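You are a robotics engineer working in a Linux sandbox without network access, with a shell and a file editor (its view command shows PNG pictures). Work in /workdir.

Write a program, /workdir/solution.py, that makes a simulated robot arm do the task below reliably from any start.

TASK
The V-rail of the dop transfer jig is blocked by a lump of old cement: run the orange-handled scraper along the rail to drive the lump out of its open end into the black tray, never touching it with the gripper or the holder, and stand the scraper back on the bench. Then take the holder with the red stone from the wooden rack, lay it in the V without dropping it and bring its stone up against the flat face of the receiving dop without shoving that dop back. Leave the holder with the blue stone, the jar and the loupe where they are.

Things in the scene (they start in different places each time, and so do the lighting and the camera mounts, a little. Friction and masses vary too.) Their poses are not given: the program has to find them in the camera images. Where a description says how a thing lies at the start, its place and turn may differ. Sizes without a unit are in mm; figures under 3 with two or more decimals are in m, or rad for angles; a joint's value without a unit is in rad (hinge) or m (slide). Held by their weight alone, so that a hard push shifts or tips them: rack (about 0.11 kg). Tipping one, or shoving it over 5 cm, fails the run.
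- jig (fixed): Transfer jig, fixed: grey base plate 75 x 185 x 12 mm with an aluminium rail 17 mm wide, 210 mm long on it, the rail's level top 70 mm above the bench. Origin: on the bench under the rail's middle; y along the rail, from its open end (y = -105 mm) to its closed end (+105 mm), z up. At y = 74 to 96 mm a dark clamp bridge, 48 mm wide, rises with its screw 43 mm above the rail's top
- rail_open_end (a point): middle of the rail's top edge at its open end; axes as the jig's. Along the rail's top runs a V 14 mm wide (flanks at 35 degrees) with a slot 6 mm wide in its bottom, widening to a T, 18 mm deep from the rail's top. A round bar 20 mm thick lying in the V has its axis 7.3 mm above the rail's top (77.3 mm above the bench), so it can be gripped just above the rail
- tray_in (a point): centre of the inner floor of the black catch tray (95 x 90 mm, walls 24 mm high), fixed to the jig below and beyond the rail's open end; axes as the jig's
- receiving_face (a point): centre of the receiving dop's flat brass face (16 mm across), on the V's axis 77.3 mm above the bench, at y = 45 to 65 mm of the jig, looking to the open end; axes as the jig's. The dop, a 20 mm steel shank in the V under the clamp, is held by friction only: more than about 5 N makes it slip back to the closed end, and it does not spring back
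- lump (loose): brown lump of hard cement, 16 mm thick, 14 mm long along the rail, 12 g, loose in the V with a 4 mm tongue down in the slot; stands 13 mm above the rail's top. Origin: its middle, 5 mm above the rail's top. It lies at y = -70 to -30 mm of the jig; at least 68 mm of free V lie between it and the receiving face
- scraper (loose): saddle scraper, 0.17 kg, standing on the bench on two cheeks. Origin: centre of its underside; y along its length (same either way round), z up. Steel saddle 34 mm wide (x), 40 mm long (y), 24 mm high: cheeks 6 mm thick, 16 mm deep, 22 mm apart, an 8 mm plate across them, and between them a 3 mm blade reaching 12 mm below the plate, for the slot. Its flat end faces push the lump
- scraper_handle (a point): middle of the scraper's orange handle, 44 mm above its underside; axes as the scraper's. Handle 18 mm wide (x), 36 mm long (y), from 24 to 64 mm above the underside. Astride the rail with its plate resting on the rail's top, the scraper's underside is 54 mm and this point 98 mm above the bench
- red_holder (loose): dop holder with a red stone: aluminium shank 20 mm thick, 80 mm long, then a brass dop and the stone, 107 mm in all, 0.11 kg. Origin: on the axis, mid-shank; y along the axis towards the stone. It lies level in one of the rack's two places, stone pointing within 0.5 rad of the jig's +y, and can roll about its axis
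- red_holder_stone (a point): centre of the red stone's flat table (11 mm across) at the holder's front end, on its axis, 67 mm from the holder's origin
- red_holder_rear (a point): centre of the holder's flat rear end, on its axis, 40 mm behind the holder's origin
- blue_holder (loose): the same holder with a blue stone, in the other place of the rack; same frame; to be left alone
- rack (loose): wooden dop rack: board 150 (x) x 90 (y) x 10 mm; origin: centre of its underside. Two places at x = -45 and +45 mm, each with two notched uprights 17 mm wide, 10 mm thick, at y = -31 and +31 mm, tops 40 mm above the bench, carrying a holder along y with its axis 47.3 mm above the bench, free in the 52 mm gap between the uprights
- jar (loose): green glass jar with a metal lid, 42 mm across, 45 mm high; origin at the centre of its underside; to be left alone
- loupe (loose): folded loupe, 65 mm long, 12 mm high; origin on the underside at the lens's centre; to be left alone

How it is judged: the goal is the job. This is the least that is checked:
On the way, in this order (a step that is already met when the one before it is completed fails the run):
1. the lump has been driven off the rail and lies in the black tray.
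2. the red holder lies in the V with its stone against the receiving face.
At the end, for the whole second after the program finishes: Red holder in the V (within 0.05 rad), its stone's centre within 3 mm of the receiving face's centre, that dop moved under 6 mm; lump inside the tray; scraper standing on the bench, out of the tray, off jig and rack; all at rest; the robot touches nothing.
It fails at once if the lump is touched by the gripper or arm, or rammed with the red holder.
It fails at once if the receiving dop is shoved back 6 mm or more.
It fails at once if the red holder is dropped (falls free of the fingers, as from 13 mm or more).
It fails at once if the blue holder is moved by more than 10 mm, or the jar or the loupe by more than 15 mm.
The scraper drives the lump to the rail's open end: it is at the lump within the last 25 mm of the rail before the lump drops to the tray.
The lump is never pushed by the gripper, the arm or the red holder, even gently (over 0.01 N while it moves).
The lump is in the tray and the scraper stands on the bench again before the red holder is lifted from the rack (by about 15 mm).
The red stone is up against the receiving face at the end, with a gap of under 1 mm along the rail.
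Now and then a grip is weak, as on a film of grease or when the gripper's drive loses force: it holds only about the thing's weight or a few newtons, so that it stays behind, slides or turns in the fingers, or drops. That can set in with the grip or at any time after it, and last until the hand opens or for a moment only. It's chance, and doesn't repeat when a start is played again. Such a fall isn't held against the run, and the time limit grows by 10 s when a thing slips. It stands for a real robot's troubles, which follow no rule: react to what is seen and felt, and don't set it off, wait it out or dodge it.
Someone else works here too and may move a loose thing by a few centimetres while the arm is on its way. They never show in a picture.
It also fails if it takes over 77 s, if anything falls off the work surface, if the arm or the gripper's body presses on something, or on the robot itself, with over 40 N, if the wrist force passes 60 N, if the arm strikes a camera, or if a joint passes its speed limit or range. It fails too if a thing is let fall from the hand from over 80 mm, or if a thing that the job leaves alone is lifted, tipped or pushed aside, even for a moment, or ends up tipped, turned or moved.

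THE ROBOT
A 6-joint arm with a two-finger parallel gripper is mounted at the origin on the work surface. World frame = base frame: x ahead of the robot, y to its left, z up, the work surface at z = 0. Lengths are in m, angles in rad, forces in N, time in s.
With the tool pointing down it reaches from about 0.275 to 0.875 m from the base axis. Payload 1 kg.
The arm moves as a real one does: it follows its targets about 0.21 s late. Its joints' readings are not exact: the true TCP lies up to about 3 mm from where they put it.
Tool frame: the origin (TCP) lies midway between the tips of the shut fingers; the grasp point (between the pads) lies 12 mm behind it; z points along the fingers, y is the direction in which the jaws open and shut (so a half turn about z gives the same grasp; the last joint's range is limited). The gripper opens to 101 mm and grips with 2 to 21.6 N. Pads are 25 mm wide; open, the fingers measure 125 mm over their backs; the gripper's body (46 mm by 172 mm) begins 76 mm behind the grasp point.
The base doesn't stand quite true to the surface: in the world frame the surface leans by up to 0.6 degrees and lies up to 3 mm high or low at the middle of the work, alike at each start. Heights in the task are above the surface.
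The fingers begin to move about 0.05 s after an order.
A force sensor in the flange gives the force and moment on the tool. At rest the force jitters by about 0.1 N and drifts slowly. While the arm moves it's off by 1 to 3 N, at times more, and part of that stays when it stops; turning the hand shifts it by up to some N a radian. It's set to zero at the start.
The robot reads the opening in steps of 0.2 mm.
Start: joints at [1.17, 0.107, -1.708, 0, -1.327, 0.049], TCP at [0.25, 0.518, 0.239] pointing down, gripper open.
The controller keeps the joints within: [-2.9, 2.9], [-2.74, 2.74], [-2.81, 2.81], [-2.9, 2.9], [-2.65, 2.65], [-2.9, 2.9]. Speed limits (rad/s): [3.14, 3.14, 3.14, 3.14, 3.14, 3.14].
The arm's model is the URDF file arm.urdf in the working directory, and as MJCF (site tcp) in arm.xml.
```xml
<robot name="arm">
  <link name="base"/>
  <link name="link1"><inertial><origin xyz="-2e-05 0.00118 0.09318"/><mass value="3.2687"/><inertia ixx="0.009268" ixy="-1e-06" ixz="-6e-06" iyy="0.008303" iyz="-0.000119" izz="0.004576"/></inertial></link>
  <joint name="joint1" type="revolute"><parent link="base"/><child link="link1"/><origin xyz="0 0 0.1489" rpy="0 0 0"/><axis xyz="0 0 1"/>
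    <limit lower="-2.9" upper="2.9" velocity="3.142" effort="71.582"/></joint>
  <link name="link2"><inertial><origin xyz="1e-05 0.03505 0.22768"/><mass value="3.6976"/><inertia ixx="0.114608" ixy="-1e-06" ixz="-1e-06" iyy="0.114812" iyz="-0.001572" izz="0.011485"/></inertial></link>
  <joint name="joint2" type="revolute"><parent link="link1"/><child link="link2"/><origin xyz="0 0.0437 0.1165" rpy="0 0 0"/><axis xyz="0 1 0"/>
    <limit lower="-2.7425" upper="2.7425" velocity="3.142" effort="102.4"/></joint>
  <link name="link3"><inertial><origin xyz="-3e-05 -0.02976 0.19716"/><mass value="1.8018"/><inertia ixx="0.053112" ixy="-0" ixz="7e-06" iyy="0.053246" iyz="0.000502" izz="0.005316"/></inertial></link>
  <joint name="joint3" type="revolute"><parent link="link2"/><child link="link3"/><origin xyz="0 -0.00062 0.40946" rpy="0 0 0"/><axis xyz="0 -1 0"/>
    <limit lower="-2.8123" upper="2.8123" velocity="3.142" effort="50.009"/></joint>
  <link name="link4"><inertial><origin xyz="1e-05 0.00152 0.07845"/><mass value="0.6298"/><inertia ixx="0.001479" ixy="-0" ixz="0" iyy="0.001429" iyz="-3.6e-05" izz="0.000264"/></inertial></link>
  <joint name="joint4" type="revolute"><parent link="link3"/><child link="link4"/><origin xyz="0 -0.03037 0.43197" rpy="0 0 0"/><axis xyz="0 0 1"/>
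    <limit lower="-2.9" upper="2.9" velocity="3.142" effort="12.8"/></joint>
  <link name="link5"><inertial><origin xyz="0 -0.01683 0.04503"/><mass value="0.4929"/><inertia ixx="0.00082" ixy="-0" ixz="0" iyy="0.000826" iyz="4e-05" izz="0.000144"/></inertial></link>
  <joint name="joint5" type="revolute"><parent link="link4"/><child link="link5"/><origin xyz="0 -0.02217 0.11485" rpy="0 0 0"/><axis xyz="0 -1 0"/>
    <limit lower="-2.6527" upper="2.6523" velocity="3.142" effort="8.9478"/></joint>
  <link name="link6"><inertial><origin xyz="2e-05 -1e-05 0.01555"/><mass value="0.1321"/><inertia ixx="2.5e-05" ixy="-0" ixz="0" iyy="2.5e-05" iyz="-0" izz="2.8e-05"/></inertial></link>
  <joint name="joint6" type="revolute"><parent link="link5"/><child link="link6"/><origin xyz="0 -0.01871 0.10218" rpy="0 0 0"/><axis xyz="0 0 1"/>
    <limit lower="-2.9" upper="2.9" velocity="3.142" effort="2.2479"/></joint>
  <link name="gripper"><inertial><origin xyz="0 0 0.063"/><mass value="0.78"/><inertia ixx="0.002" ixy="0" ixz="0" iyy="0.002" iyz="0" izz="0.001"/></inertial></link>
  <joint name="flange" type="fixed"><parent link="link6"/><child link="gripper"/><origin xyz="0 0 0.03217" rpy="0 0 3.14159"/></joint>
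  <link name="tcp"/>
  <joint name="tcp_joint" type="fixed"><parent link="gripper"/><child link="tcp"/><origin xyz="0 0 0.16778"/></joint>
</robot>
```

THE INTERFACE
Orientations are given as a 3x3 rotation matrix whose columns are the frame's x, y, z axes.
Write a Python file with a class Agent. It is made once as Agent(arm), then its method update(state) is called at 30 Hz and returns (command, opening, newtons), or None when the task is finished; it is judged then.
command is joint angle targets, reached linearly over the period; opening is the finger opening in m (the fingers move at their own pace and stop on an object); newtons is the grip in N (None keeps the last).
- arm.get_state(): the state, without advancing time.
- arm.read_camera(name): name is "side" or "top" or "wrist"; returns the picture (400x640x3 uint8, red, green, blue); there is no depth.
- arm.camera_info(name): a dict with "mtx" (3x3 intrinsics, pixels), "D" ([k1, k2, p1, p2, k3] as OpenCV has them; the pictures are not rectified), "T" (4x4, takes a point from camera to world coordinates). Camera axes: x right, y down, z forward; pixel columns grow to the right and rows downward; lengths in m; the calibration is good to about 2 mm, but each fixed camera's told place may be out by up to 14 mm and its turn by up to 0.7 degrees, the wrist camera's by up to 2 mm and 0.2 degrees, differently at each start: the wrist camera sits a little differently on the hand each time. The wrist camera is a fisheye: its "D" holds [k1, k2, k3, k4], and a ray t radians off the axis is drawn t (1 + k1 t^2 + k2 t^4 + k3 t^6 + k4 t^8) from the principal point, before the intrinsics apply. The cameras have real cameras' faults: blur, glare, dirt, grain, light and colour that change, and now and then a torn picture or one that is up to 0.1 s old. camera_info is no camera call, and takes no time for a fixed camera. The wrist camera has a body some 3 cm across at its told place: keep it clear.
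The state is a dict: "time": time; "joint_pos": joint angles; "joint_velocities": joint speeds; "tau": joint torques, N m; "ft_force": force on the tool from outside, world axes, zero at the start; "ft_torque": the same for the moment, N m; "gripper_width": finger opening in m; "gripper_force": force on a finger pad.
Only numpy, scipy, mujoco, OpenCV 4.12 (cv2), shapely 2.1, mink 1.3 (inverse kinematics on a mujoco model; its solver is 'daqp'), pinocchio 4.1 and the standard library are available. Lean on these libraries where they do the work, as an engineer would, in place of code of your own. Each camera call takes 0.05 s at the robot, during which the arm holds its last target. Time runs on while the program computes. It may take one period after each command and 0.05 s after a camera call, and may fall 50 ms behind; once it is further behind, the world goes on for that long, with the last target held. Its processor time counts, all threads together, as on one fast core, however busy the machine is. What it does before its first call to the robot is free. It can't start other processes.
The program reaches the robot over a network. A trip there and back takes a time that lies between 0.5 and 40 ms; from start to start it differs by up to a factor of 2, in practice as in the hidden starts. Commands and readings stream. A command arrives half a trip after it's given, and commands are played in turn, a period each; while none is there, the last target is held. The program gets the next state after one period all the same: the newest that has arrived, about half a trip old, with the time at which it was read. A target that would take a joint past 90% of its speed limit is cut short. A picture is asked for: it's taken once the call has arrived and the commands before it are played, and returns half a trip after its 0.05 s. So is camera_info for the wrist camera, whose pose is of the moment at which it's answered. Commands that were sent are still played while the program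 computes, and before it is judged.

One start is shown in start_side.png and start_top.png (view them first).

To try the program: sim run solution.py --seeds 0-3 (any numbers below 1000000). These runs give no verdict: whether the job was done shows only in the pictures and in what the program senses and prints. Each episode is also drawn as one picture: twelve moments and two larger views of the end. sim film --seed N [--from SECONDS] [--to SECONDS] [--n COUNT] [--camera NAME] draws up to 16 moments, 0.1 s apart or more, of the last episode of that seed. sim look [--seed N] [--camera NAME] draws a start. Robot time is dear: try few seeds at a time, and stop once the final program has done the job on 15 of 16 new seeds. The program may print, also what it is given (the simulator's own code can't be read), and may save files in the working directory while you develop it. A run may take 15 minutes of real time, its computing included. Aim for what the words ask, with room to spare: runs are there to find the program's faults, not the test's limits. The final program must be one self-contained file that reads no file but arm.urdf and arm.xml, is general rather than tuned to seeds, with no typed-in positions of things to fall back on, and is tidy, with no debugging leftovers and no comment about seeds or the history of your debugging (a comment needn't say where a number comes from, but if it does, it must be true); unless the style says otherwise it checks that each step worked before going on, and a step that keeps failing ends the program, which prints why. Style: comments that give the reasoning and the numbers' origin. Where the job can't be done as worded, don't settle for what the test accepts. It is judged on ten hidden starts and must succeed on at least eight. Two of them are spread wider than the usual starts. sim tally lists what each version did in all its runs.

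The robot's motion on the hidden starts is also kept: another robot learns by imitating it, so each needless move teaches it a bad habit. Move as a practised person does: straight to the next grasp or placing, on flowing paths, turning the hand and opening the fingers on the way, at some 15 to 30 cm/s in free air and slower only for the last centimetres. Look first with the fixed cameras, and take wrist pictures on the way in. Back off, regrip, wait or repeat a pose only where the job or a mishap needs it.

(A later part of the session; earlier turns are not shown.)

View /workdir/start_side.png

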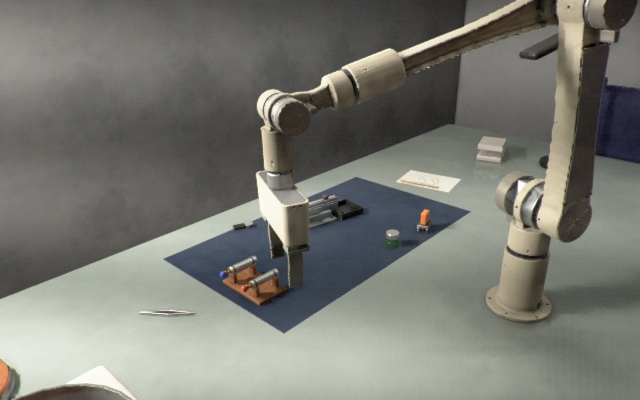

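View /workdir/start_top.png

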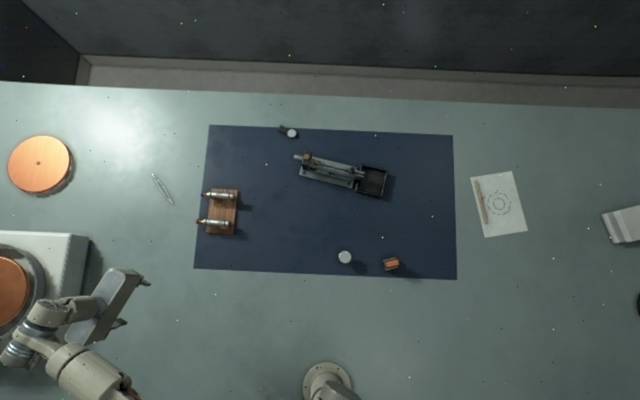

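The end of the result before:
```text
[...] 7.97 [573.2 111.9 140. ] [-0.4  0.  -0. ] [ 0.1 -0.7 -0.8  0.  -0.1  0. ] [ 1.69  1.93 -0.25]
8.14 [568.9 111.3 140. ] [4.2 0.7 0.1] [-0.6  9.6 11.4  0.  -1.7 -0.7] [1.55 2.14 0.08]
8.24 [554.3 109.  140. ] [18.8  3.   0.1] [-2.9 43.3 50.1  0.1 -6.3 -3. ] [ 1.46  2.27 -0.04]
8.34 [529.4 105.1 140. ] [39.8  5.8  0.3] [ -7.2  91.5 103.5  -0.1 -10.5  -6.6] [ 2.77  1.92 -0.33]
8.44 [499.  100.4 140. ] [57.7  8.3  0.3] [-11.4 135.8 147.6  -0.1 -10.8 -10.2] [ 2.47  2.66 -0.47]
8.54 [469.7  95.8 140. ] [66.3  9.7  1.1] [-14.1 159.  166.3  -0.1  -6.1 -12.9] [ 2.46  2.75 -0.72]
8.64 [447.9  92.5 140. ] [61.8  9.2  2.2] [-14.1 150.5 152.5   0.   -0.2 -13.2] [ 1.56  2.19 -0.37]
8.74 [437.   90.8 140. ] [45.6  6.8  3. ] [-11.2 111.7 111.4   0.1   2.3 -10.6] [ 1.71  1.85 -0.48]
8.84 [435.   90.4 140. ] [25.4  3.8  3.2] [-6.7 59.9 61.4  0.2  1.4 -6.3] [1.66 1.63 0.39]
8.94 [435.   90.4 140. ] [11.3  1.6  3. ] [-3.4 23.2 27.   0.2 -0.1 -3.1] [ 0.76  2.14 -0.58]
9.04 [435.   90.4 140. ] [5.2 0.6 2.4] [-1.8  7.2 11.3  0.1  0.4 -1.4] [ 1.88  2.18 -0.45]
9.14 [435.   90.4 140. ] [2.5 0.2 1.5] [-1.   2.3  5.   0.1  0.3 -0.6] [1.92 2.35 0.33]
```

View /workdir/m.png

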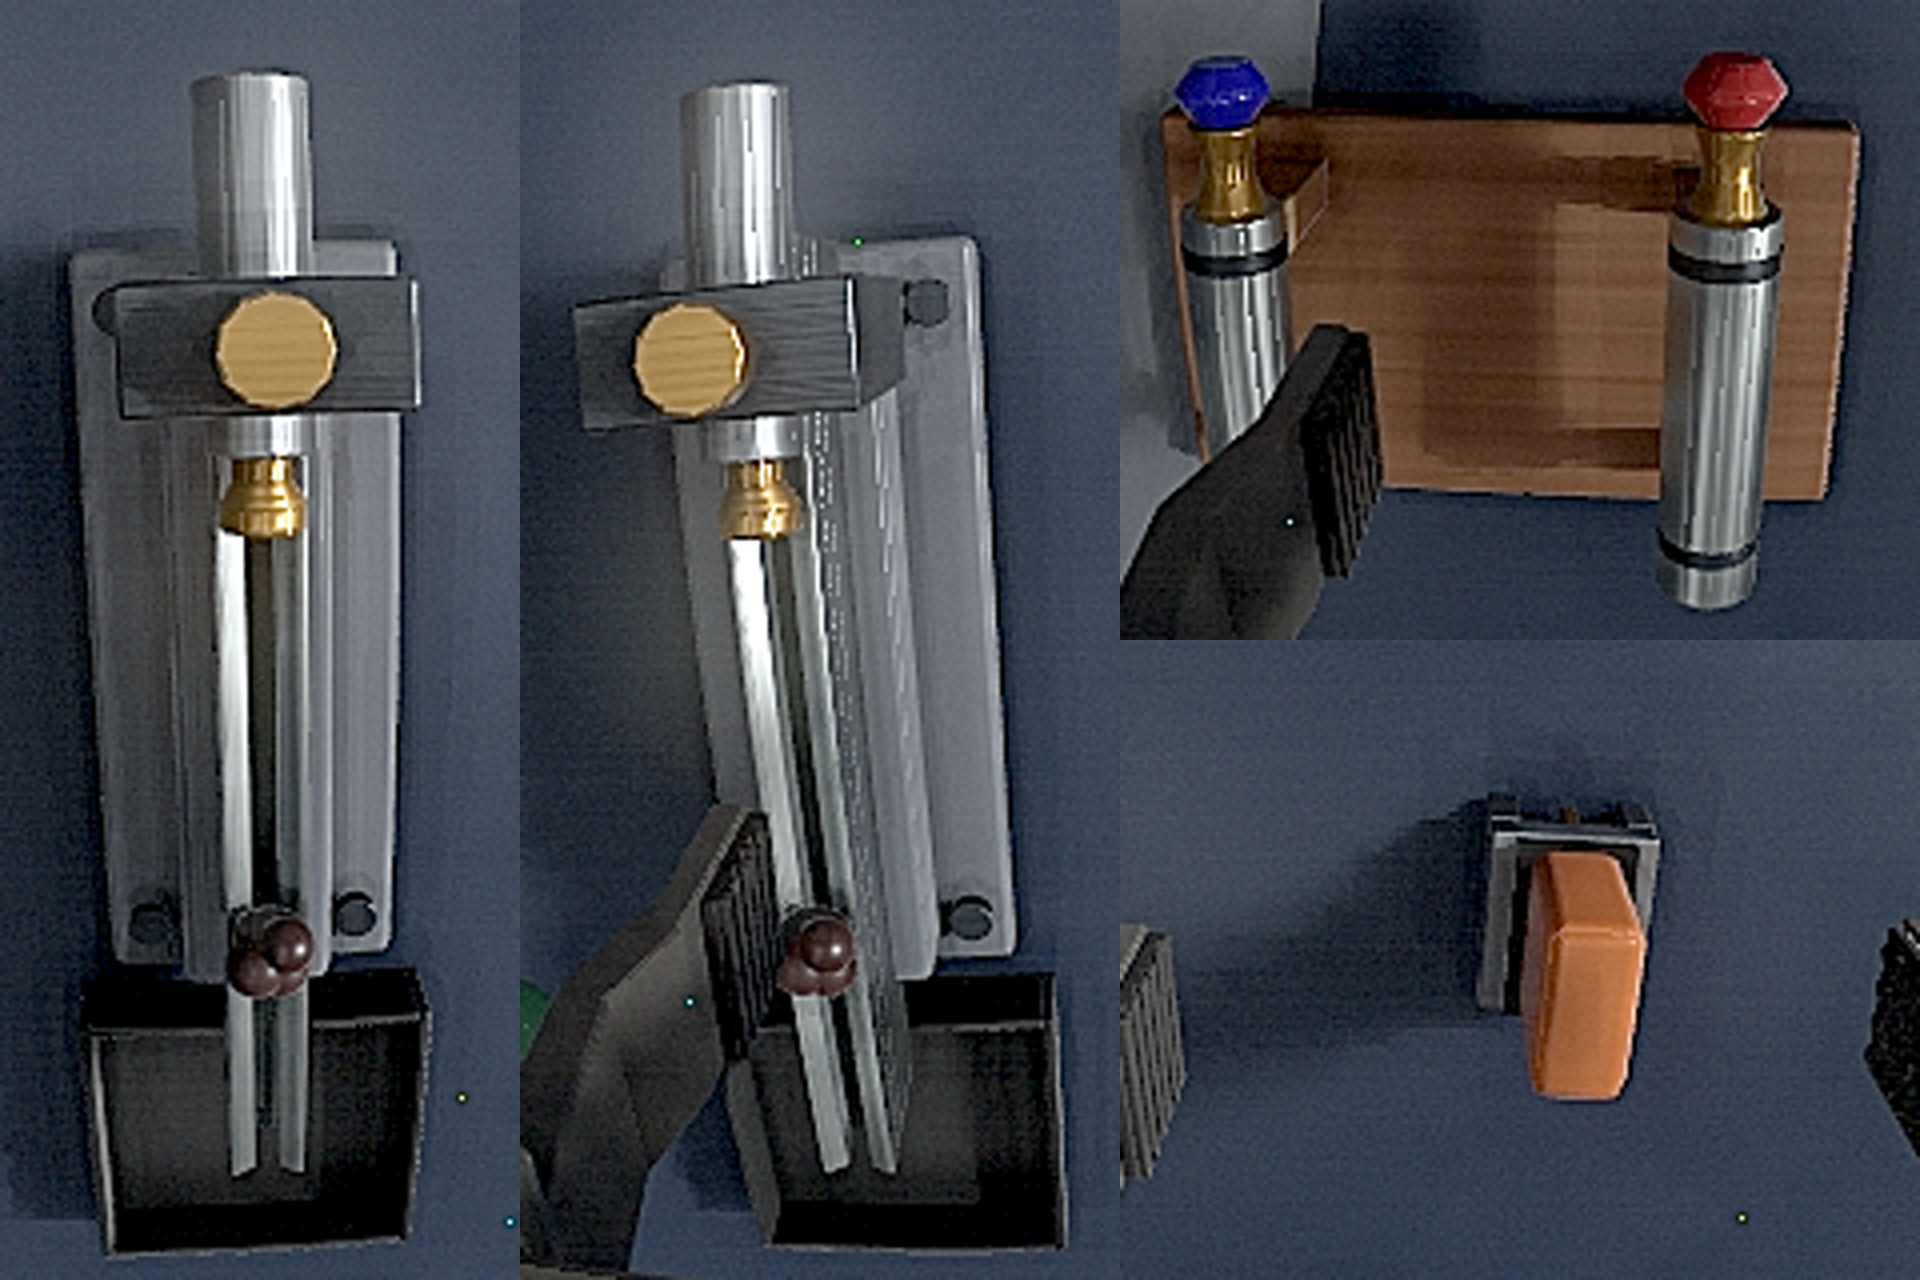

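```bash
cd /workdir; cat > dev/p2.py <<'E'
import numpy as np, pickle, time
class Agent:
    def __init__(s,arm):
        P=[dict(cam=c,im=arm.read_camera(c),info=arm.camera_info(c),st=arm.get_state()) for c in ('top','side','wrist')]
        pickle.dump(P,open('data/t_%d.pkl'%(abs(P[0]['info']['T'][0,3])*1e7),'wb'))
    def update(s,st): return None
E
sim run dev/p2.py --seeds 2-17 | grep -c ran; cat > dev/a2.py <<'E'
import pickle,cv2,numpy as np,glob
out=[]
for f in sorted(glob.glob('data/t_*')):
    p=pickle.load(open(f,'rb'))[0]; i=p['info']
    X,Y=np.meshgrid(np.arange(.85,.25,-.002),np.arange(.52,-.44,-.002),indexing='ij')
    P=np.c_[X.ravel(),Y.ravel(),np.full(X.size,.05)]; T=np.linalg.inv(i['T'])
    uv=cv2.projectPoints(P,cv2.Rodrigues(T[:3,:3])[0],T[:3,3],i['mtx'],i['D'])[0].reshape(*X.shape,2).astype('f4')
    out.append(cv2.remap(p['im'],uv,None,cv2.INTER_CUBIC)[...,::-1])
cv2.imwrite('m.png',np.vstack([np.hstack(out[i:i+4]) for i in range(0,16,4)]))
E
python dev/a2.py
```

View /workdir/m.png

```text
16
```

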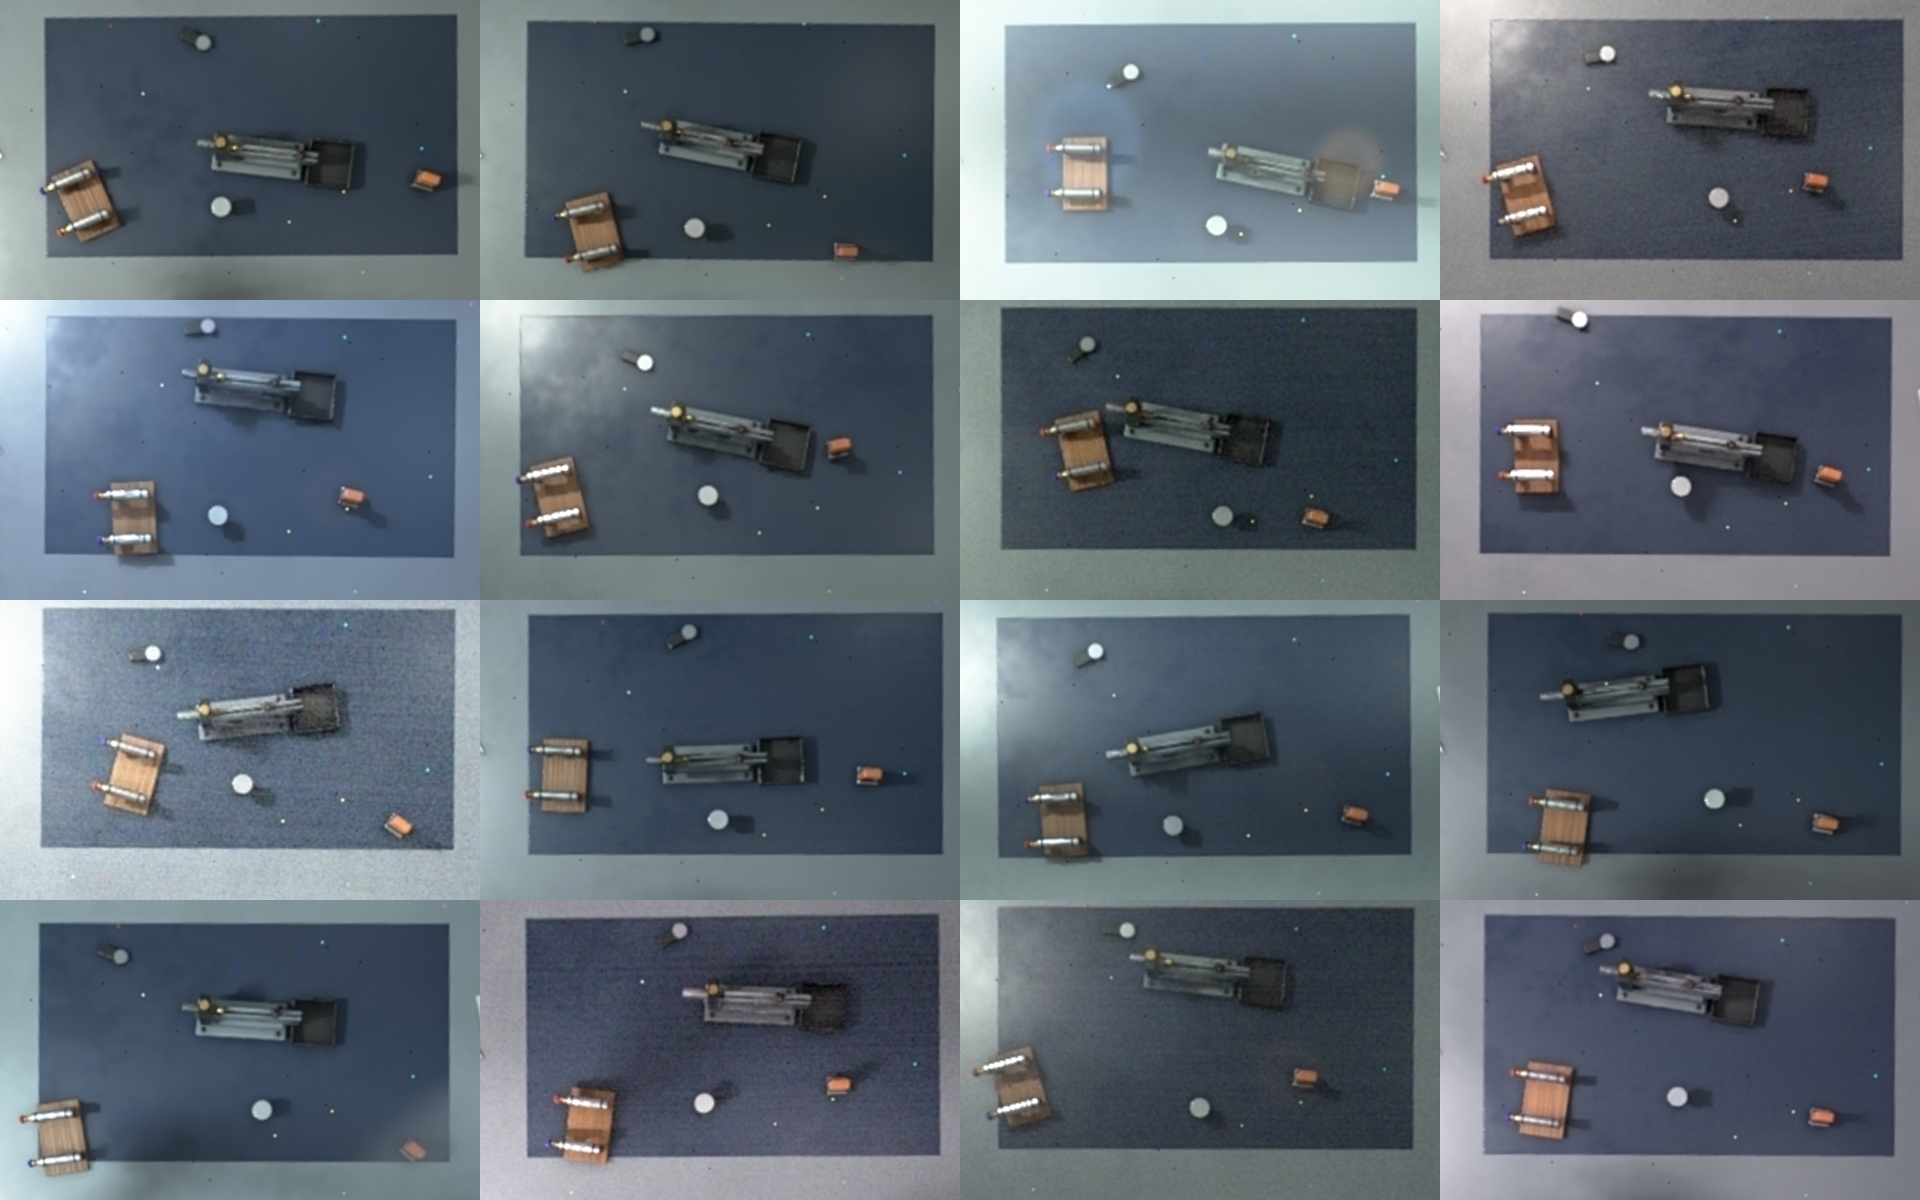

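```bash
cd /workdir; cat > dev/a3.py <<'E'
import pickle,cv2,numpy as np
from scipy.optimize import least_squares
np.set_printoptions(precision=1,suppress=True,linewidth=200)
P,L=pickle.load(open('data/s1.pkl','rb'))
def ray(p,uv):
    i=p['info']; r=cv2.fisheye.undistortPoints(np.array([[uv]],float),i['mtx'],i['D'])[0,0]; d=i['T'][:3,:3]@[r[0],r[1],1]; return i['T'][:3,3],d/np.linalg.norm(d)
def tri(obs):
    A=0;b=0
    for k,uv in obs:
        o,d=ray(P[k],uv); M=np.eye(3)-np.outer(d,d); A=A+M;b=b+M@o
    return np.linalg.solve(A,b)
def a(x,y): return (6,(280+x/4-.375,50+y/4-.375))
def b(x,y): return (7,(190+(x-520)/4-.375,50+y/4-.375))
knob=tri([a(277,350),b(690,360)]); end=tri([a(269,1174),b(860,1172)]); print(knob*1e3,end*1e3,np.linalg.norm((knob-end)[:2])*1e3)
y=knob-end;y[2]=0;y/=np.linalg.norm(y); R=np.c_[np.cross(y,[0,0,1]),y,[0,0,1]]; o=knob-R@[0,.085,.113]; print(o*1e3,np.arctan2(-y[0],y[1])*1e3)
for n,ob in dict(br=[a(420,408),b(858,408)],br2=[a(417,278),b(857,276)],base=[a(395,240),b(975,236)],base2=[a(392,953),b(1017,955)],tray=[a(408,1238),b(1063,1247)],tray2=[a(428,1012),b(1056,1018)],tray3=[a(106,1254),b(775,1243)],dop=[a(252,71),b(735,82)],face=[a(262,538),b(763,540)],lump=[a(270,955),b(818,957)],foot=[a(328,977),b(935,979)],bolt=[a(355,913),b(967,917)]).items(): print(n,R.T@(tri(ob)-o)*1e3)
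def ortho(k,R,o,z,xr,yr,s=.00025):
    X,Y=np.meshgrid(np.arange(*xr,s),np.arange(yr[1],yr[0],-s)); W=np.c_[X.ravel(),Y.ravel(),np.full(X.size,z)]@R.T+o
    i=P[k]['info']; C=(W-i['T'][:3,3])@i['T'][:3,:3]
    uv=cv2.fisheye.projectPoints(C[None],np.zeros(3),np.zeros(3),i['mtx'],i['D'])[0].reshape(*X.shape,2).astype('f4')
    im=cv2.remap(P[k]['im'],uv,None,cv2.INTER_CUBIC)[...,::-1]; im=(255*(im/255.)**.7).astype(np.uint8).copy()
    for v in np.arange(np.ceil(yr[0]*100),yr[1]*100): cv2.putText(im,'-%d'%(v*10),(0,int((yr[1]-v/100)/s)+4),0,.4,(0,255,0))
    for v in np.arange(np.ceil(xr[0]*100),xr[1]*100): cv2.line(im,(int((v/100-xr[0])/s),0),(int((v/100-xr[0])/s),12),(0,255,0))
    return im
cv2.imwrite('m.png',np.hstack([ortho(6,R,o,.0773,(-.04,.04),(-.12,.15)),ortho(9,R,o,.07,(-.04,.04),(-.12,.15)),ortho(13,R,o,.0773,(-.04,.04),(-.12,.15)),ortho(10,R,o,.024,(-.06,.06),(-.22,.05))[:1080]]))
def c(x,y): return (4,(190+(x-1120)/4-.375,170+y/4-.375))
st=tri([c(1735,90),(3,(340,175.5)),(12,(568.5,185.5))]); print(st*1e3)
o_,d=ray(P[4],c(1706,575)[1]); re=o_+d*(st[2]-o_[2])/d[2]; y=st-re; y/=np.linalg.norm(y); R=np.c_[np.cross(y,[0,0,1]),y,[0,0,1]]
cv2.imwrite('m2.png',ortho(4,R,st-.06*y,0,(-.13,.05),(-.06,.08),.000125))
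E
python dev/a3.py
```

View /workdir/m.png

View /workdir/m2.png

```text
[495.3 170.5 112.8] [532.4 -16.2  71.9] 190.35652459804385
[511.9  87.1  -0.2] 196.13761425954905
br [ 23.4  74.7 102. ]
br2 [23.9 95.5 98.6]
base [ 37.2 104.4   9.1]
base2 [ 37.8 -80.5  12.4]
tray [  46.4 -180.3   26.5]
tray2 [ 47.6 -96.9  19.1]
tray3 [ -48.2 -194.    13.3]
dop [  0.5 132.9  78.7]
face [-0.5 49.1 76.6]
lump [ -0.1 -39.3  76.3]
foot [ 17.8 -74.5  31.9]
bolt [ 26.  -63.1  19.9]
[422.  408.5  47.8]
```

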